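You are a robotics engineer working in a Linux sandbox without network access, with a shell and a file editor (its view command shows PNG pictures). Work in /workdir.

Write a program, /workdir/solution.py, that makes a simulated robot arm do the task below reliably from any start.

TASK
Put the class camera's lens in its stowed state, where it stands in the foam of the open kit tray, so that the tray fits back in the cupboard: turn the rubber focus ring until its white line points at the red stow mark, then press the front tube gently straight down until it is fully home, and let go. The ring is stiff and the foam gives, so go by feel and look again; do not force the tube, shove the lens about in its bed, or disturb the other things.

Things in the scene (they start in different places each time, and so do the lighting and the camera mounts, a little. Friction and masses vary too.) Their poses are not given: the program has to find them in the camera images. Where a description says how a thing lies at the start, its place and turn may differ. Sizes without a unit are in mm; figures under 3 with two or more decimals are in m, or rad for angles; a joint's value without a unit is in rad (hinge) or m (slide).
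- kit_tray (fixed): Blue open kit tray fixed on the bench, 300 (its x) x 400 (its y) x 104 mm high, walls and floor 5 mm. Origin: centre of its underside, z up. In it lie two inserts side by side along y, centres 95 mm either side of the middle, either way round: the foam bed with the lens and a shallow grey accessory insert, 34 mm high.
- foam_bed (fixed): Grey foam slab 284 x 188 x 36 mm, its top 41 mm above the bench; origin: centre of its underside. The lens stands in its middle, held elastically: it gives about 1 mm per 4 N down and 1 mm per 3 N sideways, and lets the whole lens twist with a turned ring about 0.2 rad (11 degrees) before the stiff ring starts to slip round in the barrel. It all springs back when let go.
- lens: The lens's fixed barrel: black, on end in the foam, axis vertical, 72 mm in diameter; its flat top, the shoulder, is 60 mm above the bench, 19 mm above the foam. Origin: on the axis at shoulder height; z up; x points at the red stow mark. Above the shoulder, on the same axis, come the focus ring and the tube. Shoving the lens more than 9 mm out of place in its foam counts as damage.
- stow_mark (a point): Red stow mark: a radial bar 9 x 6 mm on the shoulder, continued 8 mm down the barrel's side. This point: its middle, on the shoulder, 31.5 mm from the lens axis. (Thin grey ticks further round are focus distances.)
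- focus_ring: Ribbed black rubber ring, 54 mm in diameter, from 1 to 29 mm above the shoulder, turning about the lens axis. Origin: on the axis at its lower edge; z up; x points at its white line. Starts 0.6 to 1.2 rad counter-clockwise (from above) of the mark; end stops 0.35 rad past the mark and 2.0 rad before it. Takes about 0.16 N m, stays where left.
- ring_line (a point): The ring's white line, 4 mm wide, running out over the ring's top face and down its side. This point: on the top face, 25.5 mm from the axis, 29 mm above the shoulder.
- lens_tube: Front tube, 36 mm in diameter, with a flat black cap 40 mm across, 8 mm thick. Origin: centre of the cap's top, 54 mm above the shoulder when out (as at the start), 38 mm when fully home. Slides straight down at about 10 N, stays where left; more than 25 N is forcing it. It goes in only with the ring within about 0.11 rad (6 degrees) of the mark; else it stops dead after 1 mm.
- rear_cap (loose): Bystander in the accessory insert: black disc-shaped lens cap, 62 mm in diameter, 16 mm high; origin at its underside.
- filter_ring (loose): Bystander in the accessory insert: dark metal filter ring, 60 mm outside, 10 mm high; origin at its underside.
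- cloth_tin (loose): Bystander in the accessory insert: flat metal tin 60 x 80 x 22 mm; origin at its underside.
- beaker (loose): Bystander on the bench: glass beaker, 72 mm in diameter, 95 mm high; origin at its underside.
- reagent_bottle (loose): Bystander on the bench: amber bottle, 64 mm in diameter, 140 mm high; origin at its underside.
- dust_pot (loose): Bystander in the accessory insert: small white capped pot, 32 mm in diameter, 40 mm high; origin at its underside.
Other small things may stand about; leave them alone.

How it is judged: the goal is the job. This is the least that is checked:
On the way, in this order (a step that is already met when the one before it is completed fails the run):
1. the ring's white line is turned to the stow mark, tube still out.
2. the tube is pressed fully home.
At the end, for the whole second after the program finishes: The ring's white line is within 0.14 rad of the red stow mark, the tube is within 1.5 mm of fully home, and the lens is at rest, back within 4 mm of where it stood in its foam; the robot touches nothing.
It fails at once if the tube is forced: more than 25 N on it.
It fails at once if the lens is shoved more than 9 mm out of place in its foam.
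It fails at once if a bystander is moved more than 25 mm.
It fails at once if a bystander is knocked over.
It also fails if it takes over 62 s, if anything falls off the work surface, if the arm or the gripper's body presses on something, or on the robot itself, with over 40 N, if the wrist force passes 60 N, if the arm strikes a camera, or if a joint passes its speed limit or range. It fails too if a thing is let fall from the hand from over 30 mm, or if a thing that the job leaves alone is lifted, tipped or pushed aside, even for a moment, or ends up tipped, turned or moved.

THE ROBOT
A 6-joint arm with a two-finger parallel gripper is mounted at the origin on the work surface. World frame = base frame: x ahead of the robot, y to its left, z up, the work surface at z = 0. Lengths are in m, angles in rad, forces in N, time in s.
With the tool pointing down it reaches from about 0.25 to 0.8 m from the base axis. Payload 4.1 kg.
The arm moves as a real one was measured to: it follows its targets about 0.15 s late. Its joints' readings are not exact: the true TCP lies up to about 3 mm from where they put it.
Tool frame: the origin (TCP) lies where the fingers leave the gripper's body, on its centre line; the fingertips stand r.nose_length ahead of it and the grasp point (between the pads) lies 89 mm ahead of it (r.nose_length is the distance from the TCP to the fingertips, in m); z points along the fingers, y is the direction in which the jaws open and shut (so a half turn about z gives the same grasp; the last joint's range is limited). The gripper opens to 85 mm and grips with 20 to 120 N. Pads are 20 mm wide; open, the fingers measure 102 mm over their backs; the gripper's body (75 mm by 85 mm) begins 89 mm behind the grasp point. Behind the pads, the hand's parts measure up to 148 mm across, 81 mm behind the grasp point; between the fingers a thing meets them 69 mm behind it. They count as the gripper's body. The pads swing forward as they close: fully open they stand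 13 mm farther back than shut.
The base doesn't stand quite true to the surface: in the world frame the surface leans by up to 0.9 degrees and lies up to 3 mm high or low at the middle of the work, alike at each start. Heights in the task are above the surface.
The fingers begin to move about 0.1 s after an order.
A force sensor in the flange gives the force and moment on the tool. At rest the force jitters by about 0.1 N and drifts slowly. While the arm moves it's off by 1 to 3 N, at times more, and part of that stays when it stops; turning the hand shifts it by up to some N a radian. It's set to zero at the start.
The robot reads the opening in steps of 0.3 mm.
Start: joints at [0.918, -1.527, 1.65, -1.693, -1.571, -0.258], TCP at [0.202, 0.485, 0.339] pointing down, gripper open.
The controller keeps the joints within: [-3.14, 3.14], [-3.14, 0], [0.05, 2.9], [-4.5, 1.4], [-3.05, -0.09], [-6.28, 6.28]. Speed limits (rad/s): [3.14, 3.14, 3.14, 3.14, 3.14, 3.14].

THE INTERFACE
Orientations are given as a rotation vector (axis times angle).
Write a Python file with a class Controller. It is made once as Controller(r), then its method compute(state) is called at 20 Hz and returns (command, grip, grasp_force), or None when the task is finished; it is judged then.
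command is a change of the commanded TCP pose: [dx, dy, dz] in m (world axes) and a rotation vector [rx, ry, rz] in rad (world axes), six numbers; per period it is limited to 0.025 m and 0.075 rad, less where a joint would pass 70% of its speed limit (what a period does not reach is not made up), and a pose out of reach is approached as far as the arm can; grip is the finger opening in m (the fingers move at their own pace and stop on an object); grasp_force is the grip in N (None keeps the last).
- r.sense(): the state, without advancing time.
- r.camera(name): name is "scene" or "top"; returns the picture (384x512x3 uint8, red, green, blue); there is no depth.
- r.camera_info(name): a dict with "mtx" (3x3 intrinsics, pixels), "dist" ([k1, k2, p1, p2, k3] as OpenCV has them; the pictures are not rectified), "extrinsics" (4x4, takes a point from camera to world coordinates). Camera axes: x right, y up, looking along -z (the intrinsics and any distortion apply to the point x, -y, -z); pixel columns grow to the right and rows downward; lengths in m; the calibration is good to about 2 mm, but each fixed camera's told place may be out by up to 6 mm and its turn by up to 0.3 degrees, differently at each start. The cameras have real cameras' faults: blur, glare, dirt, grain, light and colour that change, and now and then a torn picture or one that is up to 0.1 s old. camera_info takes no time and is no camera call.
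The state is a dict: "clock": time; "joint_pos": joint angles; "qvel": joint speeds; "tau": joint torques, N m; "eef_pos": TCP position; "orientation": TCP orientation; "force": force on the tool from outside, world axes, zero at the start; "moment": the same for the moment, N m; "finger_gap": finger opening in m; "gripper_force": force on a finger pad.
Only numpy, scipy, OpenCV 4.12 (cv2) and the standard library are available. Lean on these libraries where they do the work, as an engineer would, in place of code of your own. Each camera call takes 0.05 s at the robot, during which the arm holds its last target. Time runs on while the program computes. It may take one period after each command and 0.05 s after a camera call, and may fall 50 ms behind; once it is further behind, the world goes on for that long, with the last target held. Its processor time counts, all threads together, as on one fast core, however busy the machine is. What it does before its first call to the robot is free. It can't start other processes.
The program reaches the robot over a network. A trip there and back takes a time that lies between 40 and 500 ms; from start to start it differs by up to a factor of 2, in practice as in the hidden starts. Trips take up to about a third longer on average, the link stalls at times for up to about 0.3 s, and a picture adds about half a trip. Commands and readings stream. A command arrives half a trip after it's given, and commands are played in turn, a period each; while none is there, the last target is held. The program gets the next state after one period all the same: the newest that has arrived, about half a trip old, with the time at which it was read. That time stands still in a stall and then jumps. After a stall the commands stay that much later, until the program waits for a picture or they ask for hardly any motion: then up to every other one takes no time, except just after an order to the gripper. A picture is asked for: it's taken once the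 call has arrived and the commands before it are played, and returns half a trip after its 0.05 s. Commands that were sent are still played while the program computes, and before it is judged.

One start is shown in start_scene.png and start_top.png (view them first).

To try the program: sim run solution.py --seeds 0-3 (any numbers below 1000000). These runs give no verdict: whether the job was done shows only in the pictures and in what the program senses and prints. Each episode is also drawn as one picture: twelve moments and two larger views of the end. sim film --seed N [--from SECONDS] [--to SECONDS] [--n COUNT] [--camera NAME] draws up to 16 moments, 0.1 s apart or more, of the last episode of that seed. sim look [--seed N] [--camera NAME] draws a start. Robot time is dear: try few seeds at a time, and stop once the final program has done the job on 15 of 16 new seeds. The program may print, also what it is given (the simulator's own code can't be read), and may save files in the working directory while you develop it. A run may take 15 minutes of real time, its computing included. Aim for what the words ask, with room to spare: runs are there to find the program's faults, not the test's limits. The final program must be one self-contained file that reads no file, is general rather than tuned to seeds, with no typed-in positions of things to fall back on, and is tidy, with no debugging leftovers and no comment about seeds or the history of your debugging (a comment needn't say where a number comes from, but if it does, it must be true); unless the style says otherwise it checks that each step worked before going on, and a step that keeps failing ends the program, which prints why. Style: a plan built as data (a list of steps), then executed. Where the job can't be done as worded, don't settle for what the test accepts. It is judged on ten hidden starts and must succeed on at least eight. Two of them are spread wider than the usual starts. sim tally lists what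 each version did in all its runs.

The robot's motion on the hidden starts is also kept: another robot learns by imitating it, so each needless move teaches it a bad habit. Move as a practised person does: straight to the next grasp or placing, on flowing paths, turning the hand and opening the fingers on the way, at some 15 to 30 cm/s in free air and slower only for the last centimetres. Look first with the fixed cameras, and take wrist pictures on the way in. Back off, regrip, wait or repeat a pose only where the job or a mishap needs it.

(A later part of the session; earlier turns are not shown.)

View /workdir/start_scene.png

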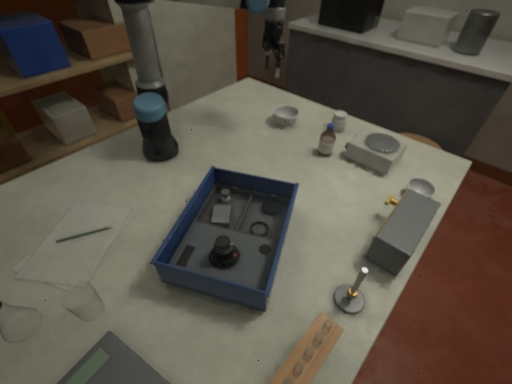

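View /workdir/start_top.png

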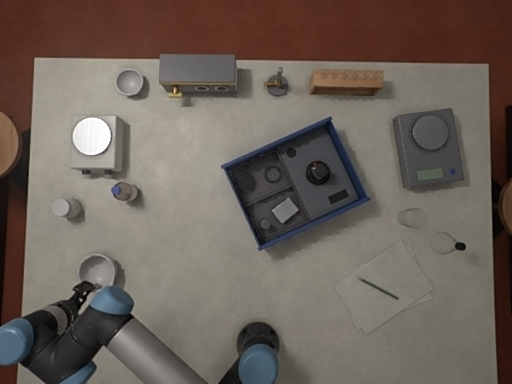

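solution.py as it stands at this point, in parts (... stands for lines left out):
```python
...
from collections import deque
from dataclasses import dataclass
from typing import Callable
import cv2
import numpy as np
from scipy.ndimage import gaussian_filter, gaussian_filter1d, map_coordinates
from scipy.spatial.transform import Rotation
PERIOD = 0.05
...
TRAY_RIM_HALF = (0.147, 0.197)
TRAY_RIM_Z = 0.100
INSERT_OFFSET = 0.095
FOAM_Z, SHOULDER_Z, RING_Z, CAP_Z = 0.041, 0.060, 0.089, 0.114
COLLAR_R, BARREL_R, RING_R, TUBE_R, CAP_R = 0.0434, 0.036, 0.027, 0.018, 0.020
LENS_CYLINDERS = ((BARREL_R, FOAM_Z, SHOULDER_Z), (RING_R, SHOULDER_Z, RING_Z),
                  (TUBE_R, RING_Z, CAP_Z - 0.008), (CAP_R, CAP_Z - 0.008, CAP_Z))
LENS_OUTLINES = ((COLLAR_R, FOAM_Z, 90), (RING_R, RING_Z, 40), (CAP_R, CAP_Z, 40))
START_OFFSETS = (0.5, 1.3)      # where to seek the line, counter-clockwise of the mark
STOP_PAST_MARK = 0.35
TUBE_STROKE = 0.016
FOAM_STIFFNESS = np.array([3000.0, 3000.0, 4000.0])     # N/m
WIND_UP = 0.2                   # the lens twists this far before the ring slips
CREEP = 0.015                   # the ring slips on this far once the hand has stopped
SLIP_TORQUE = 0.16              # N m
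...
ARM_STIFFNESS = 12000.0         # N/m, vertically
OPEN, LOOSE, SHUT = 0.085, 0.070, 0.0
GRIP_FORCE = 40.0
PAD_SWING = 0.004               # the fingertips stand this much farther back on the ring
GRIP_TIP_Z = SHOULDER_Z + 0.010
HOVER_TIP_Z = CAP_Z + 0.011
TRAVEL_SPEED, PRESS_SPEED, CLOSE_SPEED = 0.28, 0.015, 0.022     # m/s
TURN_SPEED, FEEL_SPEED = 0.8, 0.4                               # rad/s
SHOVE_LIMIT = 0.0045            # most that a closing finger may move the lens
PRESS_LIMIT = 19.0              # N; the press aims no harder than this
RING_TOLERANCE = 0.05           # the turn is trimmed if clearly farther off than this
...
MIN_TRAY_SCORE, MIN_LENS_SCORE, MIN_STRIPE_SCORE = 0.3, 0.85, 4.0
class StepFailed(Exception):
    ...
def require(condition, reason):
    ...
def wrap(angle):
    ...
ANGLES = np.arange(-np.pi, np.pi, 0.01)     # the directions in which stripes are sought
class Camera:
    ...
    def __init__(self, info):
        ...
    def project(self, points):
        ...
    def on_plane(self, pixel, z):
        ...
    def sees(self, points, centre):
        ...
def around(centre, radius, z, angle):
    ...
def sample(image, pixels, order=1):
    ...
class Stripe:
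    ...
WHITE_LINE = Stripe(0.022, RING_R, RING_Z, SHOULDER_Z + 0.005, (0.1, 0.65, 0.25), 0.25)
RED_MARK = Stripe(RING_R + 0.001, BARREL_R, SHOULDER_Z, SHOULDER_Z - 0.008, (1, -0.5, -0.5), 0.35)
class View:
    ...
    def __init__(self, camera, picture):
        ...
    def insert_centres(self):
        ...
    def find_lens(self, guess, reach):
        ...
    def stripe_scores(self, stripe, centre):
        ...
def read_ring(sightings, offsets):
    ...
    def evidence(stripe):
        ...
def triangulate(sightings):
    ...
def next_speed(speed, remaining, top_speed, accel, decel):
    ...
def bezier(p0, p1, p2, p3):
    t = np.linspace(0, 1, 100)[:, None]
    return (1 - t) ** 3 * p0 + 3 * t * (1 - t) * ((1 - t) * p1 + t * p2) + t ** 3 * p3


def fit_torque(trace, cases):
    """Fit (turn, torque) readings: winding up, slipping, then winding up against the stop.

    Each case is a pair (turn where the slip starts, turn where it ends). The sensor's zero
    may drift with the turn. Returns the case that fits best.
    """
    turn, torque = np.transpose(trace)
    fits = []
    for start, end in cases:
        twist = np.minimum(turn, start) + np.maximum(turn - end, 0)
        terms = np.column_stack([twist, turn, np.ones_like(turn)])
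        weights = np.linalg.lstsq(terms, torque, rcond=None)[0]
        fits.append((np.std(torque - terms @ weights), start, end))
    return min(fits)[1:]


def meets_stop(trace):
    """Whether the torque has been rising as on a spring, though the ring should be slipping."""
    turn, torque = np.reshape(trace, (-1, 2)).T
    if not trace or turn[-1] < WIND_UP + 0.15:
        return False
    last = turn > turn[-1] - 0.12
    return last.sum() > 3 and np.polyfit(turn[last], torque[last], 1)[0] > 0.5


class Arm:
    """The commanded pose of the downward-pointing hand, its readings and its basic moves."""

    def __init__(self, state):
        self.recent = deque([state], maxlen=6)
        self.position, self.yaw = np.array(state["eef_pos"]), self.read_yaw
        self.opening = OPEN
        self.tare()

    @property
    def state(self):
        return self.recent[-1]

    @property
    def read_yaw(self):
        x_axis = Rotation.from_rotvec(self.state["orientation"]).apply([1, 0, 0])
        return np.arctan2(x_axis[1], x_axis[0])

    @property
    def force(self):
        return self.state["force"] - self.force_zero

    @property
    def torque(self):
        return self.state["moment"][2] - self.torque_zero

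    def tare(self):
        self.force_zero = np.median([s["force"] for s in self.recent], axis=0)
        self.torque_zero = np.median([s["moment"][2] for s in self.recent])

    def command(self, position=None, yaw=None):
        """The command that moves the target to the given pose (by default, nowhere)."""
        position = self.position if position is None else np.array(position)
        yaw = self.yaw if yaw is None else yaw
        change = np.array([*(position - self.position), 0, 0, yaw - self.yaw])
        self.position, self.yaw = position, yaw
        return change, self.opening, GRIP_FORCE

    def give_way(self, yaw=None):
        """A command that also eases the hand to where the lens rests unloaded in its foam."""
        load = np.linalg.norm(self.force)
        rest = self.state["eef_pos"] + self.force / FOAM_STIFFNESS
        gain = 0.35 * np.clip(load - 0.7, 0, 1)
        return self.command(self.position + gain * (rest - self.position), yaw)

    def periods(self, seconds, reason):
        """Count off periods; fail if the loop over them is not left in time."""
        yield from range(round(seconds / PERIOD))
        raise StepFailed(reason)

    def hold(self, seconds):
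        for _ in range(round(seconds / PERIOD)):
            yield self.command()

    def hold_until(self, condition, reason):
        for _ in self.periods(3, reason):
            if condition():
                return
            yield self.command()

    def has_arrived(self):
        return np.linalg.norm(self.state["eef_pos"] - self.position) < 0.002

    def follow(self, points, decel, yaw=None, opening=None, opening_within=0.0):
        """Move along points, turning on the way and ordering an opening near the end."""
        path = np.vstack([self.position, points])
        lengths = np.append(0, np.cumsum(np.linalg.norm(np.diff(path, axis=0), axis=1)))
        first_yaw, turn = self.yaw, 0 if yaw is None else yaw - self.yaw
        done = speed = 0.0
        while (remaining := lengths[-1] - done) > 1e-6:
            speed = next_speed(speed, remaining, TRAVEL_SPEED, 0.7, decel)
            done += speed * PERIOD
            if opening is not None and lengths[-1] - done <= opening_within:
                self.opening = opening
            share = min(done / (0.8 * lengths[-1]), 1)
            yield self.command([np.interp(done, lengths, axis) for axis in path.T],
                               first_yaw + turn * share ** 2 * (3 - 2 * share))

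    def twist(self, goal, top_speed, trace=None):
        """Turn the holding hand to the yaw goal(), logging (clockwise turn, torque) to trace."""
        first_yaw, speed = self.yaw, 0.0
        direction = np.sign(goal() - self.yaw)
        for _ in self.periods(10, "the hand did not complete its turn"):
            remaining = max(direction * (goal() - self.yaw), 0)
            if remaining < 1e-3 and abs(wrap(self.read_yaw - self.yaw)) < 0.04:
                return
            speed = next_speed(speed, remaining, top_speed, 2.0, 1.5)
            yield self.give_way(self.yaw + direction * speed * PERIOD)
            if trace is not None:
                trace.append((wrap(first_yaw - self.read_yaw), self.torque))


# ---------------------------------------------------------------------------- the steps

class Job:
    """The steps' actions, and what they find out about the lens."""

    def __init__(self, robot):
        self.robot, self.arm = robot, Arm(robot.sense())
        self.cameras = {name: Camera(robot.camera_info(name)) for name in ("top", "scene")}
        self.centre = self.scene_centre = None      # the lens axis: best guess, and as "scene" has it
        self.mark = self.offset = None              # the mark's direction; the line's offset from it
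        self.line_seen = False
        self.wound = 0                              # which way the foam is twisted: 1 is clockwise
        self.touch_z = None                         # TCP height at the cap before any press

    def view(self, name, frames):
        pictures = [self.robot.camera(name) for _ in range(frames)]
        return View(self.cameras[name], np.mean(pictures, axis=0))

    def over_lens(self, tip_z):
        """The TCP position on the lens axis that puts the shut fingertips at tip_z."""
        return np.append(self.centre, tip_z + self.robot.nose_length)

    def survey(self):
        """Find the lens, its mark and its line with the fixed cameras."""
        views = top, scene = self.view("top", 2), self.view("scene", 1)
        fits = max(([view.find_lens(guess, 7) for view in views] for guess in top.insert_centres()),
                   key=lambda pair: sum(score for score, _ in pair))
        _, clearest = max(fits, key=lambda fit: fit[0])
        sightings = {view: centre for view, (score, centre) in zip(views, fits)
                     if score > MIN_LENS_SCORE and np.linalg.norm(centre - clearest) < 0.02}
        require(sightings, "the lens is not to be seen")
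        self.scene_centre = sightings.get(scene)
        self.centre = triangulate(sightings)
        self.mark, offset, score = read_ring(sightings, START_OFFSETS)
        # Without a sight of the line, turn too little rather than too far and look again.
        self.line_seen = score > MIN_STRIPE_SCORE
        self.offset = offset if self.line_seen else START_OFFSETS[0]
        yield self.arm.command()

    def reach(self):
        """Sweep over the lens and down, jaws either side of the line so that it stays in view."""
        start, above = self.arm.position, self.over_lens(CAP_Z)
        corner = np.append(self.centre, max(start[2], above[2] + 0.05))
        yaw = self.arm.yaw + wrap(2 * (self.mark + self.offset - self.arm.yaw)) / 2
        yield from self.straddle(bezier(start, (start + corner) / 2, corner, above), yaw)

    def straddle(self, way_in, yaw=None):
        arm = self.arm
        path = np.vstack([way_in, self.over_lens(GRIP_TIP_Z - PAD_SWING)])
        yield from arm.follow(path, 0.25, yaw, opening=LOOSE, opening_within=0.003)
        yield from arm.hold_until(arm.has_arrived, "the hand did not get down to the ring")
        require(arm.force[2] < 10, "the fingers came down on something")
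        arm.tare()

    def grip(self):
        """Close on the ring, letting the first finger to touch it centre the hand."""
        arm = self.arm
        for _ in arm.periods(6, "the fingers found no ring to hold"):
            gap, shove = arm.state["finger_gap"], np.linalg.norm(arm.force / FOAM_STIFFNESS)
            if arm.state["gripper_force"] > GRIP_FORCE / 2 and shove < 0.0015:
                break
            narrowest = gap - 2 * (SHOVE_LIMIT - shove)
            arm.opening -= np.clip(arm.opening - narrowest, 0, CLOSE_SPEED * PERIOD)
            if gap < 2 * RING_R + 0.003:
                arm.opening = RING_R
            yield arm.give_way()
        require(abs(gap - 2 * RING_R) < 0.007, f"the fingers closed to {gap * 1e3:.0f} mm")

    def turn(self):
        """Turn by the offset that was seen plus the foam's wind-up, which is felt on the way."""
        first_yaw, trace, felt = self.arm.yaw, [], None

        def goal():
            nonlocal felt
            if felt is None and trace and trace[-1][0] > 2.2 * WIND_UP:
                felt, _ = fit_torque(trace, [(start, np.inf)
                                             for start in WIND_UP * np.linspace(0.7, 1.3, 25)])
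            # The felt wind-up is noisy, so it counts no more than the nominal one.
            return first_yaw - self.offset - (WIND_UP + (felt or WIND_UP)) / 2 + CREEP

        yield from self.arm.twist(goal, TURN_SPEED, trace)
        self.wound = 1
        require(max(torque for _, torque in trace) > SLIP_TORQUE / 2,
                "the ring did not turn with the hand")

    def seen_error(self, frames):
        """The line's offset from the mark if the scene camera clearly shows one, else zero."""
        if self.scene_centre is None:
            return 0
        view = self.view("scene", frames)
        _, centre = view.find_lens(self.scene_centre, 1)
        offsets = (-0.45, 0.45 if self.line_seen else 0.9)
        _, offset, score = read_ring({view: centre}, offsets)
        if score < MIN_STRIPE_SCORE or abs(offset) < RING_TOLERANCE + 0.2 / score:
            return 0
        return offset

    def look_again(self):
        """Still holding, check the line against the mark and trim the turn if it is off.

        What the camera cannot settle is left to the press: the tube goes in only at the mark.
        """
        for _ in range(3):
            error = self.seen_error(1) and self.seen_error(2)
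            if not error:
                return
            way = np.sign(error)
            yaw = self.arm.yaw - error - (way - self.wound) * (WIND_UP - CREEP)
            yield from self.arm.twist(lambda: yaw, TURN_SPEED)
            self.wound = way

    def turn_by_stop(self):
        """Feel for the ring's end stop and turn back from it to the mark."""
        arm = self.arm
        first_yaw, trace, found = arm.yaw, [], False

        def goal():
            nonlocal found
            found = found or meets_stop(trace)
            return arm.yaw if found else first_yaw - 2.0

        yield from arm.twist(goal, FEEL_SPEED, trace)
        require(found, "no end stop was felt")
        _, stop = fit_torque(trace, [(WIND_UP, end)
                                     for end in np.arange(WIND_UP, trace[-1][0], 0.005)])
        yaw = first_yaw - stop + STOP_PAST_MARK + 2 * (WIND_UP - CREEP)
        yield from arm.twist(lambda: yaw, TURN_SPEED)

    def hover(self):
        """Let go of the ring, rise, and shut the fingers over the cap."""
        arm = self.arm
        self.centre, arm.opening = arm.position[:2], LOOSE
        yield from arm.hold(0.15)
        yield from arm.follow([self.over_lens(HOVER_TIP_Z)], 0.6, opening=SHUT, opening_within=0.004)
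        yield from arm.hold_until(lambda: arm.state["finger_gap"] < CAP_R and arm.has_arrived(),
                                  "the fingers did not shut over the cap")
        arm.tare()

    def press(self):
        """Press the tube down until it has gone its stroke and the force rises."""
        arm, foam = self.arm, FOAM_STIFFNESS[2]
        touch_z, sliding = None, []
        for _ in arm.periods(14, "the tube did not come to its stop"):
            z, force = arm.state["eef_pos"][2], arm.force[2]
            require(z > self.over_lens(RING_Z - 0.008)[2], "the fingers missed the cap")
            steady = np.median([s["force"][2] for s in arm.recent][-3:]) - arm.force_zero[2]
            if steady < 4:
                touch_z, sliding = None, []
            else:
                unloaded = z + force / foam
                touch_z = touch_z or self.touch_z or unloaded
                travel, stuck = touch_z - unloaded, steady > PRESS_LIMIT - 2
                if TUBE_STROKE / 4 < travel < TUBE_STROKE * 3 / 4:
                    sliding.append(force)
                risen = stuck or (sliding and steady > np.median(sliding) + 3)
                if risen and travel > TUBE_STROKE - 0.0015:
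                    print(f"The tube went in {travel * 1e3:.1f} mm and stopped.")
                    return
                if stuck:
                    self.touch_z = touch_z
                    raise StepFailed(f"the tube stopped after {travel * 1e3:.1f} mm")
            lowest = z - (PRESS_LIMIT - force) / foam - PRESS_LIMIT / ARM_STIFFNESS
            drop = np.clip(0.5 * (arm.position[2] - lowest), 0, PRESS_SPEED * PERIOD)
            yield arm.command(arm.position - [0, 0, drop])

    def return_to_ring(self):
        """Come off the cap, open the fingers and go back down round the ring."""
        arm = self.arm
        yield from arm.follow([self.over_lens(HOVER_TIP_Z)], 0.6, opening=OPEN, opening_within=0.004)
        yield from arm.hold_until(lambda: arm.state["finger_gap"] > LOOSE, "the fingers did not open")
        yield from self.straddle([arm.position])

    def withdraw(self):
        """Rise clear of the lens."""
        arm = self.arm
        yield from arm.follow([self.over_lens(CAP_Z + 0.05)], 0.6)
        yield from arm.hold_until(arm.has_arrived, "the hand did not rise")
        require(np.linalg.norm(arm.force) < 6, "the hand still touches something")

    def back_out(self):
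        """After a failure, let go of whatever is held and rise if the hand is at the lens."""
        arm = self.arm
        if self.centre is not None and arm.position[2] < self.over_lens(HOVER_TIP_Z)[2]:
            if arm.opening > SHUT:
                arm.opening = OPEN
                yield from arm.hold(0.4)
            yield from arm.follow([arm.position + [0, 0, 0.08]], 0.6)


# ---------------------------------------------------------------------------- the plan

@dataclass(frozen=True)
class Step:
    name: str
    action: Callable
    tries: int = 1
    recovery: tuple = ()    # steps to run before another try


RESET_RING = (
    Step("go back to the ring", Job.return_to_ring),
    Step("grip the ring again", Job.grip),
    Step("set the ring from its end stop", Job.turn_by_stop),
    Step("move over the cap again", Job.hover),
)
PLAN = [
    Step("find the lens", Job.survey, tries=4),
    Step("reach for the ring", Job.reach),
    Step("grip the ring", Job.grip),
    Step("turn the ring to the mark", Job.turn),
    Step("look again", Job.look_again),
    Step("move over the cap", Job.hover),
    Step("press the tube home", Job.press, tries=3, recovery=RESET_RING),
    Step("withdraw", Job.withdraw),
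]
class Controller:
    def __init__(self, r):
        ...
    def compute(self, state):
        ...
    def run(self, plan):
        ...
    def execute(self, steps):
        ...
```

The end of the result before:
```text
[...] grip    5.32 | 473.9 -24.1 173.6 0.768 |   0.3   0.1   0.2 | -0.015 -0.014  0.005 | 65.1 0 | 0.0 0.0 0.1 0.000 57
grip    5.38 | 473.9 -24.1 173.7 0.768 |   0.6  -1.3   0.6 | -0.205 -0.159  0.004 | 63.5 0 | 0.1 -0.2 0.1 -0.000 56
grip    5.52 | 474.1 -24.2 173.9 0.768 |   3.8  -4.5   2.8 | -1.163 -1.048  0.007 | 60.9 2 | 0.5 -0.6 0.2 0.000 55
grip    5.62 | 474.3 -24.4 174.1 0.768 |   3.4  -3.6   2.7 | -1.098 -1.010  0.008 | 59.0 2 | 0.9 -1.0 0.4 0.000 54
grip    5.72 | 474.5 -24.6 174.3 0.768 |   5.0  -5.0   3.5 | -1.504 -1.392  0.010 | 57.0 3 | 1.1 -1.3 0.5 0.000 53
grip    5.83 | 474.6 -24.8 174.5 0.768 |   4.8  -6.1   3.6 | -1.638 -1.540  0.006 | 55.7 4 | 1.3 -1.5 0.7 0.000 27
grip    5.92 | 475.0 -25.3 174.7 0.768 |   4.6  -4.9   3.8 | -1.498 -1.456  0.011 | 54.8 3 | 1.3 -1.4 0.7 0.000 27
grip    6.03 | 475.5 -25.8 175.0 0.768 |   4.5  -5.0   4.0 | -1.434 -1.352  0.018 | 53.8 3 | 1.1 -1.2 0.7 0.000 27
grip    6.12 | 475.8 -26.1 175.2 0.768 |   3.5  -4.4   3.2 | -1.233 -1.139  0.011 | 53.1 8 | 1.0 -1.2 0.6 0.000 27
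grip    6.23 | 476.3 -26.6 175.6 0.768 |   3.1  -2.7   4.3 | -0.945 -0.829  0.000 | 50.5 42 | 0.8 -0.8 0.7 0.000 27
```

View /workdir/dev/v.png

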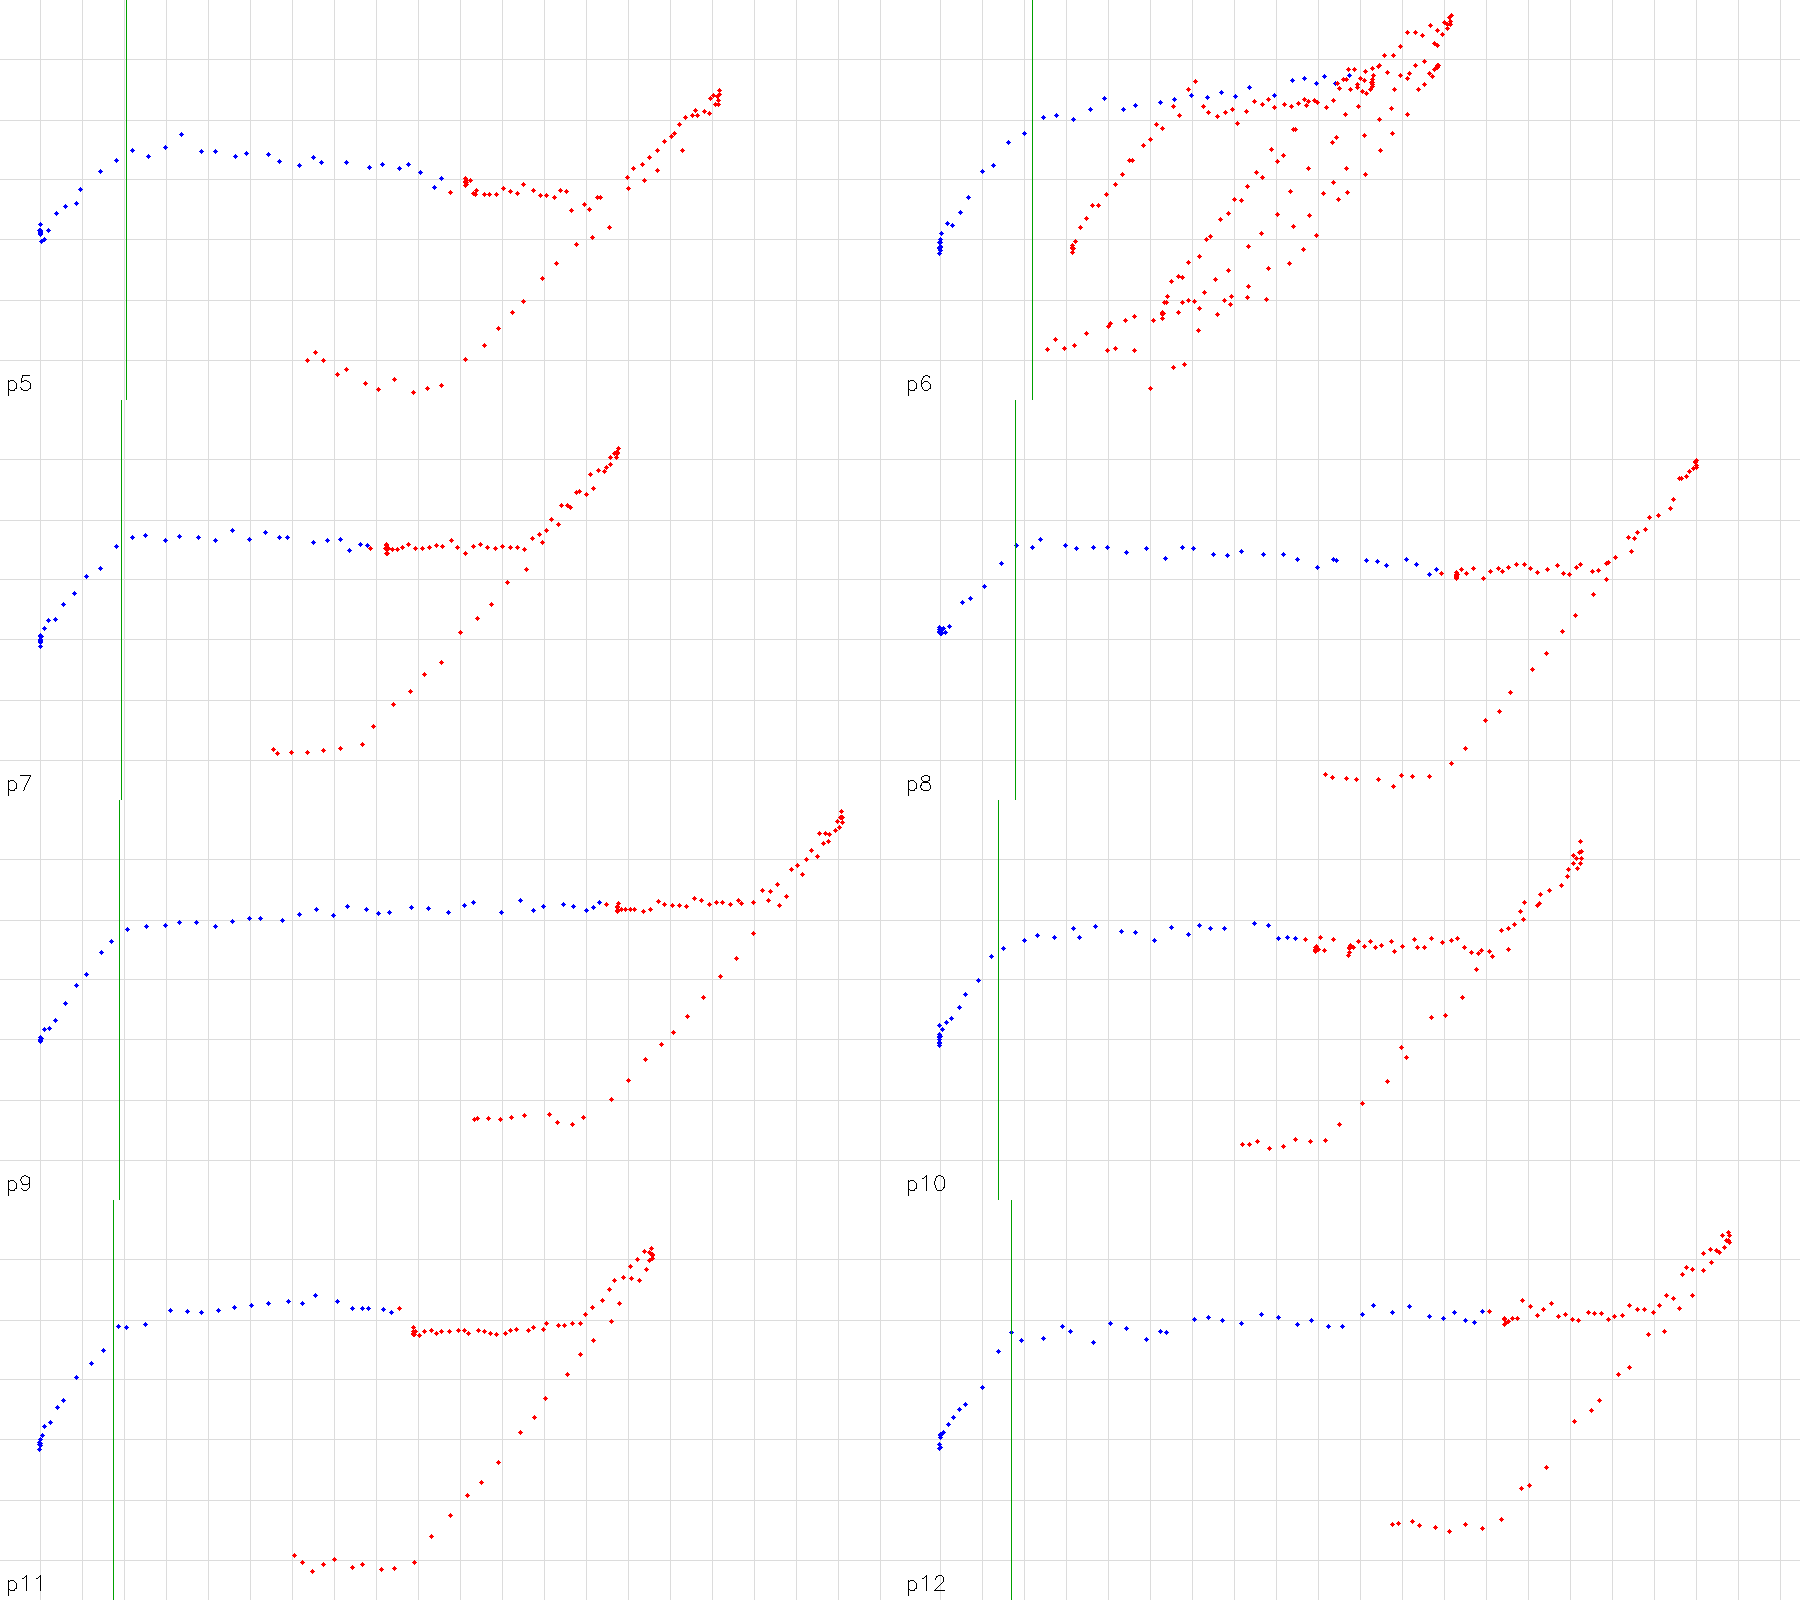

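```bash
cd /workdir; python3 - <<'E'
t=open('/workdir/solution.py').read()
def rep(a,b):
    global t
    assert t.count(a)==1,a
    t=t.replace(a,b)
rep('''turn where it ends). The sensor's zero
    may drift with the turn. Returns the case that fits best.''','''turn where it ends); returns the best.''')
rep('''        terms = np.column_stack([twist, turn, np.ones_like(turn)])
        weights = np.linalg.lstsq(terms, torque, rcond=None)[0]
        fits.append((np.std(torque - terms @ weights), start, end))
    return min(fits)[1:]''','''        fits.append((np.corrcoef(twist, torque)[0, 1], start, end))
    return max(fits)[1:]''')
rep("if the line's offset","") if False else None
open('/workdir/solution.py','w').write(t)
import sys,pickle,numpy as np,itertools
sys.path.insert(0,'/workdir');import solution as S
for n in 'p5 p6 p7 p8 p9 p10 p11 p12 f13 f14 f15 f0'.split():
    d=pickle.load(open(f'/workdir/data/{n}.pkl','rb'));out=[]
    for ph,g in itertools.groupby(d['log'],lambda l:l[0]):
        a=np.array([(l[5],l[11]) for l in g]);a[:,0]=a[0,0]-a[:,0]
        if ph=='turn':
            k=np.argmax(a[:,0]>.44)+1;out.append(('wind',round(S.fit_torque(a[:k],[(s,np.inf) for s in .2*np.linspace(.7,1.3,25)])[0],3)))
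        if ph=='turn_by_stop':
            a=a[:a[:,0].argmax()+1];out.append(('stop',round(S.fit_torque(a,[(.2,e) for e in np.arange(.2,a[-1,0],.005)])[1],3)))
    print(n,[(a,float(b)) for a,b in out])
E
cat solution.py; awk 'length>100' solution.py
```

```text
p5 [('wind', 0.205)]
p6 [('wind', 0.22), ('stop', 0.72)]
p7 [('wind', 0.195)]
p8 [('wind', 0.185)]
p9 [('wind', 0.195)]
p10 [('wind', 0.165)]
p11 [('wind', 0.2)]
p12 [('wind', 0.175)]
f13 [('wind', 0.19)]
f14 [('wind', 0.2), ('stop', 0.83)]
f15 [('wind', 0.185), ('stop', 0.2), ('stop', 0.405)]
f0 [('wind', 0.195)]
"""Stow the camera lens: turn its focus ring to the red mark, then press its tube home.

The job is a list of steps (PLAN, at the end of the file). A step's action is a generator
that yields one command a period and raises StepFailed if its own check does not hold.
Readings arrive late, so in contact each target is set from the position and force of one
and the same reading: the load on the lens stays bounded however long the delay is.
"""
from collections import deque
from dataclasses import dataclass
from typing import Callable

import cv2
import numpy as np
from scipy.ndimage import gaussian_filter, gaussian_filter1d, map_coordinates
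from scipy.spatial.transform import Rotation

PERIOD = 0.05

# The kit, in m and rad; heights are above the bench.
TRAY_RIM_HALF = (0.147, 0.197)
TRAY_RIM_Z = 0.100
INSERT_OFFSET = 0.095
FOAM_Z, SHOULDER_Z, RING_Z, CAP_Z = 0.041, 0.060, 0.089, 0.114
COLLAR_R, BARREL_R, RING_R, TUBE_R, CAP_R = 0.0434, 0.036, 0.027, 0.018, 0.020
LENS_CYLINDERS = ((BARREL_R, FOAM_Z, SHOULDER_Z), (RING_R, SHOULDER_Z, RING_Z),
                  (TUBE_R, RING_Z, CAP_Z - 0.008), (CAP_R, CAP_Z - 0.008, CAP_Z))
LENS_OUTLINES = ((COLLAR_R, FOAM_Z, 90), (RING_R, RING_Z, 40), (CAP_R, CAP_Z, 40))
START_OFFSETS = (0.5, 1.3)      # where to seek the line, counter-clockwise of the mark
STOP_PAST_MARK = 0.35
TUBE_STROKE = 0.016
FOAM_STIFFNESS = np.array([3000.0, 3000.0, 4000.0])     # N/m
WIND_UP = 0.2                   # the lens twists this far before the ring slips
CREEP = 0.015                   # the ring slips on this far once the hand has stopped
SLIP_TORQUE = 0.16              # N m

# The robot and how it moves.
ARM_STIFFNESS = 12000.0         # N/m, vertically
OPEN, LOOSE, SHUT = 0.085, 0.070, 0.0
GRIP_FORCE = 40.0
PAD_SWING = 0.004               # the fingertips stand this much farther back on the ring
GRIP_TIP_Z = SHOULDER_Z + 0.010
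HOVER_TIP_Z = CAP_Z + 0.011
TRAVEL_SPEED, PRESS_SPEED, CLOSE_SPEED = 0.28, 0.015, 0.022     # m/s
TURN_SPEED, FEEL_SPEED = 0.8, 0.4                               # rad/s
SHOVE_LIMIT = 0.0045            # most that a closing finger may move the lens
PRESS_LIMIT = 19.0              # N; the press aims no harder than this
RING_TOLERANCE = 0.05           # the turn is trimmed if clearly farther off than this

# Least scores at which something counts as seen.
MIN_TRAY_SCORE, MIN_LENS_SCORE, MIN_STRIPE_SCORE = 0.3, 0.85, 4.0


class StepFailed(Exception):
    """A step's check did not hold; the message says why."""


def require(condition, reason):
    if not condition:
        raise StepFailed(reason)


def wrap(angle):
    return (angle + np.pi) % (2 * np.pi) - np.pi


# ---------------------------------------------------------------------------- vision

ANGLES = np.arange(-np.pi, np.pi, 0.01)     # the directions in which stripes are sought


class Camera:
    """A fixed camera's geometry."""

    def __init__(self, info):
        self.matrix, self.distortion = np.asarray(info["mtx"]), np.asarray(info["dist"])
        pose = np.asarray(info["extrinsics"])
        self.axes, self.position = pose[:3, :3] * [1, -1, -1], pose[:3, 3]

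    def project(self, points):
        """Pixels (column, row) of world points."""
        local = (np.asarray(points) - self.position) @ self.axes
        xy = local[..., :2] / local[..., 2:]
        r2 = np.sum(xy ** 2, axis=-1, keepdims=True)
        k1, k2, _, _, k3 = self.distortion
        xy = xy * (1 + r2 * (k1 + r2 * (k2 + r2 * k3)))
        return xy * self.matrix.diagonal()[:2] + self.matrix[:2, 2]

    def on_plane(self, pixel, z):
        """The world point at height z that a pixel shows."""
        xy = cv2.undistortPoints(np.reshape(pixel, (1, 1, 2)), self.matrix, self.distortion)
        ray = self.axes @ np.append(xy, 1)
        return self.position + ray * (z - self.position[2]) / ray[2]

    def sees(self, points, centre):
        """Which points are not hidden by the lens standing at centre (x, y)."""
        ray = self.position - points
        slope, start, z = ray[..., :2] / ray[..., 2:], points[..., :2] - centre, points[..., 2]
        nearest = -np.sum(start * slope, axis=-1) / np.sum(slope ** 2, axis=-1)
        seen = np.ones(z.shape, bool)
        for radius, bottom, top in LENS_CYLINDERS:
            rise = np.clip(nearest, np.maximum(bottom - z, 0), np.maximum(top - z, 0))
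            passing = np.linalg.norm(start + slope * rise[..., None], axis=-1)
            seen &= (z > top - 1e-4) | (passing > radius - 3e-4)
        return seen


def around(centre, radius, z, angle):
    """World points given in cylinder coordinates about the lens axis."""
    return np.stack(np.broadcast_arrays(centre[0] + radius * np.cos(angle),
                                        centre[1] + radius * np.sin(angle), z), axis=-1)


def sample(image, pixels, order=1):
    """Values of a one-channel image between its pixels."""
    low = np.maximum(pixels.reshape(-1, 2).min(axis=0).astype(int) - 4, 0)
    high = np.maximum(pixels.reshape(-1, 2).max(axis=0).astype(int) + 5, low + 1)
    patch = image[low[1]:high[1], low[0]:high[0]]
    require(patch.size, "the lens is out of the picture")
    return map_coordinates(patch, np.moveaxis(pixels - low, -1, 0)[::-1], order=order,
                           mode="nearest")


@dataclass(frozen=True)
class Stripe:
    """A painted stripe that runs out over a flat face and down the side below it."""
    inner: float
    outer: float
    top: float
    bottom: float
    colour: tuple       # the mix of red, green and blue in which it stands out
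    half_span: float    # rad from its middle to plain background


WHITE_LINE = Stripe(0.022, RING_R, RING_Z, SHOULDER_Z + 0.005, (0.1, 0.65, 0.25), 0.25)
RED_MARK = Stripe(RING_R + 0.001, BARREL_R, SHOULDER_Z, SHOULDER_Z - 0.008, (1, -0.5, -0.5), 0.35)


class View:
    """A picture from one camera, and where the lens axis appears in it."""

    def __init__(self, camera, picture):
        self.camera, self.picture = camera, picture.astype(np.float32)
        grey = cv2.cvtColor(self.picture, cv2.COLOR_RGB2GRAY)
        self.gradient = [gaussian_filter(grey, 0.6, order=o) for o in ((0, 1), (1, 0))]

    def insert_centres(self):
        """Match the tray's blue rim in a plan view; return its two inserts' centres."""
        cell, half = 0.005, 54
        red, green, blue = cv2.split(cv2.GaussianBlur(self.picture, (0, 0), 0.8))
        blueness = (blue - (red + green) / 2) / ((red + green + blue) / 3 + 10)
        x, y = np.meshgrid(np.arange(0, 1.1, cell), np.arange(-0.7, 0.7, cell))
        pixels = self.camera.project(np.dstack([x, y, np.full_like(x, TRAY_RIM_Z)]))
        plan_view = cv2.remap(blueness, pixels.astype(np.float32), None, cv2.INTER_LINEAR)
        u, v = np.meshgrid(*[cell * np.arange(-half, half + 1)] * 2)
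        matches = []
        for yaw in np.arange(0, np.pi, 0.04):
            c, s = np.cos(yaw), np.sin(yaw)
            off_rim = np.maximum(abs(u * c + v * s) - TRAY_RIM_HALF[0],
                                 abs(v * c - u * s) - TRAY_RIM_HALF[1])
            rim = np.exp(-0.5 * (off_rim / 0.006) ** 2).astype(np.float32)
            _, score, _, (i, j) = cv2.minMaxLoc(
                cv2.matchTemplate(plan_view, rim, cv2.TM_CCOEFF_NORMED))
            matches.append((score, x[0, i + half], y[j + half, 0], yaw))
        score, *middle, yaw = max(matches)
        require(score > MIN_TRAY_SCORE, "the tray is not to be seen")
        return [around(middle, side * INSERT_OFFSET, 0, yaw + np.pi / 2)[:2] for side in (1, -1)]

    def find_lens(self, guess, reach):
        """Slide the lens's outlines up to reach pixels onto edges; return (score, centre)."""
        radius, z, angle = np.vstack([
            [(r, z, a) for a in np.linspace(0, 2 * np.pi, count, endpoint=False)]
            for r, z, count in LENS_OUTLINES]).T
        points = around(guess, radius, z, angle)
        seen = self.camera.sees(points, guess)
        pixels = self.camera.project(points)[seen]
        along = self.camera.project(around(guess, radius, z, angle + 0.01))[seen] - pixels
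        tx, ty = (along / np.linalg.norm(along, axis=1, keepdims=True)).T
        middle = self.camera.project([*guess, SHOULDER_Z])
        patch = middle + np.moveaxis(np.mgrid[-15:15, -15:15], 0, -1)
        grain = np.median(np.hypot(*[sample(g, patch) for g in self.gradient])) + 1e-3
        shift = np.zeros(2)
        for span, step, order in ((reach, 0.5, 1), (0.5, 0.05, 3)):
            steps = np.arange(-span, span + step / 2, step)
            shifts = shift + np.dstack(np.meshgrid(steps, steps)).reshape(-1, 2)
            gx, gy = [sample(g, pixels + shifts[:, None], order) / grain for g in self.gradient]
            scores = np.mean(np.log1p((gx * ty - gy * tx) ** 2)
                             - np.log1p((gx * tx + gy * ty) ** 2), axis=1)
            shift = shifts[scores.argmax()]
        return scores.max(), self.camera.on_plane(middle + shift, SHOULDER_Z)[:2]

    def stripe_scores(self, stripe, centre):
        """How far a stripe at each of ANGLES stands out from its sides, in units of clutter."""
        radii = np.arange(stripe.inner, stripe.outer, 0.001)
        heights = np.arange(stripe.top, stripe.bottom, -0.001)
        radius = np.append(radii, np.full_like(heights, stripe.outer))[:, None]
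        z = np.append(np.full_like(radii, stripe.top), heights)[:, None]
        channel = self.picture @ np.float32(stripe.colour)
        before, middle, after = [
            sample(channel, self.camera.project(around(centre, radius, z, ANGLES + side)), 3)
            for side in (-stripe.half_span, 0, stripe.half_span)]
        ray = self.camera.position - [*centre, stripe.top]
        ray /= np.linalg.norm(ray)
        facing = np.where(np.arange(len(z))[:, None] < len(radii), ray[2],
                          np.maximum(ray[0] * np.cos(ANGLES) + ray[1] * np.sin(ANGLES), 0))
        area = facing * self.camera.sees(around(centre, radius, z, ANGLES), centre)
        contrast = np.sum(area * (middle - (before + after) / 2), axis=0)
        contrast = gaussian_filter1d(contrast / np.sqrt(area.sum(axis=0) + 1), 4)
        return contrast / (np.median(abs(contrast[area.sum(axis=0) > 1])) + 1e-3)


def read_ring(sightings, offsets):
    """Read the ring from {view: lens centre}, seeking the line within a range of offsets.

    Returns the mark's direction, the line's offset from it, and the fainter stripe's score.
    """
    def evidence(stripe):
        scores = [view.stripe_scores(stripe, centre) for view, centre in sightings.items()]
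        return np.sum(np.maximum(scores, 0), axis=0)

    red, white = evidence(RED_MARK), evidence(WHITE_LINE)
    mark = ANGLES[red.argmax()]
    offset = wrap(ANGLES - mark)
    white[(offset < offsets[0]) | (offset > offsets[1])] = 0
    return mark, offset[white.argmax()], min(red.max(), white.max())


def triangulate(sightings):
    """The lens centre that best suits all lines of sight and the shoulder's known height."""
    rows, values = [[0, 0, 1 / 0.002]], [SHOULDER_Z / 0.002]
    for view, centre in sightings.items():
        point = np.append(centre, SHOULDER_Z)
        ray = point - view.camera.position
        distance = np.linalg.norm(ray)
        across = (np.eye(3) - np.outer(ray, ray) / distance ** 2) / np.hypot(0.003, 0.003 * distance)
        rows.extend(across)
        values.extend(across @ point)
    return np.linalg.lstsq(np.array(rows), np.array(values), rcond=None)[0][:2]


# ---------------------------------------------------------------------------- motion and feel

def next_speed(speed, remaining, top_speed, accel, decel):
    """Speed for the next period of a move that is to stop after remaining."""
    braking = np.sqrt(2 * decel * remaining + (decel * PERIOD / 2) ** 2) - decel * PERIOD / 2
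    return min(speed + accel * PERIOD, top_speed, braking, remaining / PERIOD)


def bezier(p0, p1, p2, p3):
    t = np.linspace(0, 1, 100)[:, None]
    return (1 - t) ** 3 * p0 + 3 * t * (1 - t) * ((1 - t) * p1 + t * p2) + t ** 3 * p3


def fit_torque(trace, cases):
    """Fit (turn, torque) readings: winding up, slipping, then winding up against the stop.

    Each case is a pair (turn where the slip starts, turn where it ends); returns the best.
    """
    turn, torque = np.transpose(trace)
    fits = []
    for start, end in cases:
        twist = np.minimum(turn, start) + np.maximum(turn - end, 0)
        fits.append((np.corrcoef(twist, torque)[0, 1], start, end))
    return max(fits)[1:]


def meets_stop(trace):
    """Whether the torque has been rising as on a spring, though the ring should be slipping."""
    turn, torque = np.reshape(trace, (-1, 2)).T
    if not trace or turn[-1] < WIND_UP + 0.15:
        return False
    last = turn > turn[-1] - 0.12
    return last.sum() > 3 and np.polyfit(turn[last], torque[last], 1)[0] > 0.5


class Arm:
    """The commanded pose of the downward-pointing hand, its readings and its basic moves."""

    def __init__(self, state):
        self.recent = deque([state], maxlen=6)
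        self.position, self.yaw = np.array(state["eef_pos"]), self.read_yaw
        self.opening = OPEN
        self.tare()

    @property
    def state(self):
        return self.recent[-1]

    @property
    def read_yaw(self):
        x_axis = Rotation.from_rotvec(self.state["orientation"]).apply([1, 0, 0])
        return np.arctan2(x_axis[1], x_axis[0])

    @property
    def force(self):
        return self.state["force"] - self.force_zero

    @property
    def torque(self):
        return self.state["moment"][2] - self.torque_zero

    def tare(self):
        self.force_zero = np.median([s["force"] for s in self.recent], axis=0)
        self.torque_zero = np.median([s["moment"][2] for s in self.recent])

    def command(self, position=None, yaw=None):
        """The command that moves the target to the given pose (by default, nowhere)."""
        position = self.position if position is None else np.array(position)
        yaw = self.yaw if yaw is None else yaw
        change = np.array([*(position - self.position), 0, 0, yaw - self.yaw])
        self.position, self.yaw = position, yaw
        return change, self.opening, GRIP_FORCE

    def give_way(self, yaw=None):
        """A command that also eases the hand to where the lens rests unloaded in its foam."""
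        load = np.linalg.norm(self.force)
        rest = self.state["eef_pos"] + self.force / FOAM_STIFFNESS
        gain = 0.35 * np.clip(load - 0.7, 0, 1)
        return self.command(self.position + gain * (rest - self.position), yaw)

    def periods(self, seconds, reason):
        """Count off periods; fail if the loop over them is not left in time."""
        yield from range(round(seconds / PERIOD))
        raise StepFailed(reason)

    def hold(self, seconds):
        for _ in range(round(seconds / PERIOD)):
            yield self.command()

    def hold_until(self, condition, reason):
        for _ in self.periods(3, reason):
            if condition():
                return
            yield self.command()

    def has_arrived(self):
        return np.linalg.norm(self.state["eef_pos"] - self.position) < 0.002

    def follow(self, points, decel, yaw=None, opening=None, opening_within=0.0):
        """Move along points, turning on the way and ordering an opening near the end."""
        path = np.vstack([self.position, points])
        lengths = np.append(0, np.cumsum(np.linalg.norm(np.diff(path, axis=0), axis=1)))
        first_yaw, turn = self.yaw, 0 if yaw is None else yaw - self.yaw
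        done = speed = 0.0
        while (remaining := lengths[-1] - done) > 1e-6:
            speed = next_speed(speed, remaining, TRAVEL_SPEED, 0.7, decel)
            done += speed * PERIOD
            if opening is not None and lengths[-1] - done <= opening_within:
                self.opening = opening
            share = min(done / (0.8 * lengths[-1]), 1)
            yield self.command([np.interp(done, lengths, axis) for axis in path.T],
                               first_yaw + turn * share ** 2 * (3 - 2 * share))

    def twist(self, goal, top_speed, trace=None):
        """Turn the holding hand to the yaw goal(), logging (clockwise turn, torque) to trace."""
        first_yaw, speed = self.yaw, 0.0
        direction = np.sign(goal() - self.yaw)
        for _ in self.periods(10, "the hand did not complete its turn"):
            remaining = max(direction * (goal() - self.yaw), 0)
            if remaining < 1e-3 and abs(wrap(self.read_yaw - self.yaw)) < 0.04:
                return
            speed = next_speed(speed, remaining, top_speed, 2.0, 1.5)
            yield self.give_way(self.yaw + direction * speed * PERIOD)
            if trace is not None:
                trace.append((wrap(first_yaw - self.read_yaw), self.torque))


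# ---------------------------------------------------------------------------- the steps

class Job:
    """The steps' actions, and what they find out about the lens."""

    def __init__(self, robot):
        self.robot, self.arm = robot, Arm(robot.sense())
        self.cameras = {name: Camera(robot.camera_info(name)) for name in ("top", "scene")}
        self.centre = self.scene_centre = None      # the lens axis: best guess, and as "scene" has it
        self.mark = self.offset = None              # the mark's direction; the line's offset from it
        self.line_seen = False
        self.wound = 0                              # which way the foam is twisted: 1 is clockwise
        self.touch_z = None                         # TCP height at the cap before any press

    def view(self, name, frames):
        pictures = [self.robot.camera(name) for _ in range(frames)]
        return View(self.cameras[name], np.mean(pictures, axis=0))

    def over_lens(self, tip_z):
        """The TCP position on the lens axis that puts the shut fingertips at tip_z."""
        return np.append(self.centre, tip_z + self.robot.nose_length)

    def survey(self):
        """Find the lens, its mark and its line with the fixed cameras."""
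        views = top, scene = self.view("top", 2), self.view("scene", 1)
        fits = max(([view.find_lens(guess, 7) for view in views] for guess in top.insert_centres()),
                   key=lambda pair: sum(score for score, _ in pair))
        _, clearest = max(fits, key=lambda fit: fit[0])
        sightings = {view: centre for view, (score, centre) in zip(views, fits)
                     if score > MIN_LENS_SCORE and np.linalg.norm(centre - clearest) < 0.02}
        require(sightings, "the lens is not to be seen")
        self.scene_centre = sightings.get(scene)
        self.centre = triangulate(sightings)
        self.mark, offset, score = read_ring(sightings, START_OFFSETS)
        # Without a sight of the line, turn too little rather than too far and look again.
        self.line_seen = score > MIN_STRIPE_SCORE
        self.offset = offset if self.line_seen else START_OFFSETS[0]
        yield self.arm.command()

    def reach(self):
        """Sweep over the lens and down, jaws either side of the line so that it stays in view."""
        start, above = self.arm.position, self.over_lens(CAP_Z)
        corner = np.append(self.centre, max(start[2], above[2] + 0.05))
        yaw = self.arm.yaw + wrap(2 * (self.mark + self.offset - self.arm.yaw)) / 2
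        yield from self.straddle(bezier(start, (start + corner) / 2, corner, above), yaw)

    def straddle(self, way_in, yaw=None):
        arm = self.arm
        path = np.vstack([way_in, self.over_lens(GRIP_TIP_Z - PAD_SWING)])
        yield from arm.follow(path, 0.25, yaw, opening=LOOSE, opening_within=0.003)
        yield from arm.hold_until(arm.has_arrived, "the hand did not get down to the ring")
        require(arm.force[2] < 10, "the fingers came down on something")
        arm.tare()

    def grip(self):
        """Close on the ring, letting the first finger to touch it centre the hand."""
        arm = self.arm
        for _ in arm.periods(6, "the fingers found no ring to hold"):
            gap, shove = arm.state["finger_gap"], np.linalg.norm(arm.force / FOAM_STIFFNESS)
            if arm.state["gripper_force"] > GRIP_FORCE / 2 and shove < 0.0015:
                break
            narrowest = gap - 2 * (SHOVE_LIMIT - shove)
            arm.opening -= np.clip(arm.opening - narrowest, 0, CLOSE_SPEED * PERIOD)
            if gap < 2 * RING_R + 0.003:
                arm.opening = RING_R
            yield arm.give_way()
        require(abs(gap - 2 * RING_R) < 0.007, f"the fingers closed to {gap * 1e3:.0f} mm")

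    def turn(self):
        """Turn by the offset that was seen plus the foam's wind-up, which is felt on the way."""
        first_yaw, trace, felt = self.arm.yaw, [], None

        def goal():
            nonlocal felt
            if felt is None and trace and trace[-1][0] > 2.2 * WIND_UP:
                felt, _ = fit_torque(trace, [(start, np.inf)
                                             for start in WIND_UP * np.linspace(0.7, 1.3, 25)])
            # The felt wind-up is noisy, so it counts no more than the nominal one.
            return first_yaw - self.offset - (WIND_UP + (felt or WIND_UP)) / 2 + CREEP

        yield from self.arm.twist(goal, TURN_SPEED, trace)
        self.wound = 1
        require(max(torque for _, torque in trace) > SLIP_TORQUE / 2,
                "the ring did not turn with the hand")

    def seen_error(self, frames):
        """The line's offset from the mark if the scene camera clearly shows one, else zero."""
        if self.scene_centre is None:
            return 0
        view = self.view("scene", frames)
        _, centre = view.find_lens(self.scene_centre, 1)
        offsets = (-0.45, 0.45 if self.line_seen else 0.9)
        _, offset, score = read_ring({view: centre}, offsets)
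        if score < MIN_STRIPE_SCORE or abs(offset) < RING_TOLERANCE + 0.2 / score:
            return 0
        return offset

    def look_again(self):
        """Still holding, check the line against the mark and trim the turn if it is off.

        What the camera cannot settle is left to the press: the tube goes in only at the mark.
        """
        for _ in range(3):
            error = self.seen_error(1) and self.seen_error(2)
            if not error:
                return
            way = np.sign(error)
            yaw = self.arm.yaw - error - (way - self.wound) * (WIND_UP - CREEP)
            yield from self.arm.twist(lambda: yaw, TURN_SPEED)
            self.wound = way

    def turn_by_stop(self):
        """Feel for the ring's end stop and turn back from it to the mark."""
        arm = self.arm
        first_yaw, trace, found = arm.yaw, [], False

        def goal():
            nonlocal found
            found = found or meets_stop(trace)
            return arm.yaw if found else first_yaw - 2.0

        yield from arm.twist(goal, FEEL_SPEED, trace)
        require(found, "no end stop was felt")
        _, stop = fit_torque(trace, [(WIND_UP, end)
                                     for end in np.arange(WIND_UP, trace[-1][0], 0.005)])
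        yaw = first_yaw - stop + STOP_PAST_MARK + 2 * (WIND_UP - CREEP)
        yield from arm.twist(lambda: yaw, TURN_SPEED)

    def hover(self):
        """Let go of the ring, rise, and shut the fingers over the cap."""
        arm = self.arm
        self.centre, arm.opening = arm.position[:2], LOOSE
        yield from arm.hold(0.15)
        yield from arm.follow([self.over_lens(HOVER_TIP_Z)], 0.6, opening=SHUT, opening_within=0.004)
        yield from arm.hold_until(lambda: arm.state["finger_gap"] < CAP_R and arm.has_arrived(),
                                  "the fingers did not shut over the cap")
        arm.tare()

    def press(self):
        """Press the tube down until it has gone its stroke and the force rises."""
        arm, foam = self.arm, FOAM_STIFFNESS[2]
        touch_z, sliding = None, []
        for _ in arm.periods(14, "the tube did not come to its stop"):
            z, force = arm.state["eef_pos"][2], arm.force[2]
            require(z > self.over_lens(RING_Z - 0.008)[2], "the fingers missed the cap")
            steady = np.median([s["force"][2] for s in arm.recent][-3:]) - arm.force_zero[2]
            if steady < 4:
                touch_z, sliding = None, []
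            else:
                unloaded = z + force / foam
                touch_z = touch_z or self.touch_z or unloaded
                travel, stuck = touch_z - unloaded, steady > PRESS_LIMIT - 2
                if TUBE_STROKE / 4 < travel < TUBE_STROKE * 3 / 4:
                    sliding.append(force)
                risen = stuck or (sliding and steady > np.median(sliding) + 3)
                if risen and travel > TUBE_STROKE - 0.0015:
                    print(f"The tube went in {travel * 1e3:.1f} mm and stopped.")
                    return
                if stuck:
                    self.touch_z = touch_z
                    raise StepFailed(f"the tube stopped after {travel * 1e3:.1f} mm")
            lowest = z - (PRESS_LIMIT - force) / foam - PRESS_LIMIT / ARM_STIFFNESS
            drop = np.clip(0.5 * (arm.position[2] - lowest), 0, PRESS_SPEED * PERIOD)
            yield arm.command(arm.position - [0, 0, drop])

    def return_to_ring(self):
        """Come off the cap, open the fingers and go back down round the ring."""
        arm = self.arm
        yield from arm.follow([self.over_lens(HOVER_TIP_Z)], 0.6, opening=OPEN, opening_within=0.004)
        yield from arm.hold_until(lambda: arm.state["finger_gap"] > LOOSE, "the fingers did not open")
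        yield from self.straddle([arm.position])

    def withdraw(self):
        """Rise clear of the lens."""
        arm = self.arm
        yield from arm.follow([self.over_lens(CAP_Z + 0.05)], 0.6)
        yield from arm.hold_until(arm.has_arrived, "the hand did not rise")
        require(np.linalg.norm(arm.force) < 6, "the hand still touches something")

    def back_out(self):
        """After a failure, let go of whatever is held and rise if the hand is at the lens."""
        arm = self.arm
        if self.centre is not None and arm.position[2] < self.over_lens(HOVER_TIP_Z)[2]:
            if arm.opening > SHUT:
                arm.opening = OPEN
                yield from arm.hold(0.4)
            yield from arm.follow([arm.position + [0, 0, 0.08]], 0.6)


# ---------------------------------------------------------------------------- the plan

@dataclass(frozen=True)
class Step:
    name: str
    action: Callable
    tries: int = 1
    recovery: tuple = ()    # steps to run before another try


RESET_RING = (
    Step("go back to the ring", Job.return_to_ring),
    Step("grip the ring again", Job.grip),
    Step("set the ring from its end stop", Job.turn_by_stop),
    Step("move over the cap again", Job.hover),
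)

PLAN = [
    Step("find the lens", Job.survey, tries=4),
    Step("reach for the ring", Job.reach),
    Step("grip the ring", Job.grip),
    Step("turn the ring to the mark", Job.turn),
    Step("look again", Job.look_again),
    Step("move over the cap", Job.hover),
    Step("press the tube home", Job.press, tries=3, recovery=RESET_RING),
    Step("withdraw", Job.withdraw),
]


class Controller:
    def __init__(self, r):
        self.job = Job(r)
        self.commands = self.run(PLAN)

    def compute(self, state):
        self.job.arm.recent.append(state)
        return next(self.commands, None)

    def run(self, plan):
        try:
            yield from self.execute(plan)
            print("Done: the lens is stowed.")
        except StepFailed as failure:
            print(f"Stopped: {failure}")
            yield from self.job.back_out()

    def execute(self, steps):
        for step in steps:
            for attempt in range(1, step.tries + 1):
                try:
                    yield from step.action(self.job)
                    break
                except StepFailed as failure:
                    if attempt == step.tries:
                        raise StepFailed(f"could not {step.name}: {failure}") from None
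                    print(f"Trying again to {step.name}: {failure}")
                yield from self.execute(step.recovery)
        across = (np.eye(3) - np.outer(ray, ray) / distance ** 2) / np.hypot(0.003, 0.003 * distance)
        self.centre = self.scene_centre = None      # the lens axis: best guess, and as "scene" has it
        self.mark = self.offset = None              # the mark's direction; the line's offset from it
        yield from arm.follow([self.over_lens(HOVER_TIP_Z)], 0.6, opening=SHUT, opening_within=0.004)
        yield from arm.follow([self.over_lens(HOVER_TIP_Z)], 0.6, opening=OPEN, opening_within=0.004)
        yield from arm.hold_until(lambda: arm.state["finger_gap"] > LOOSE, "the fingers did not open")
```

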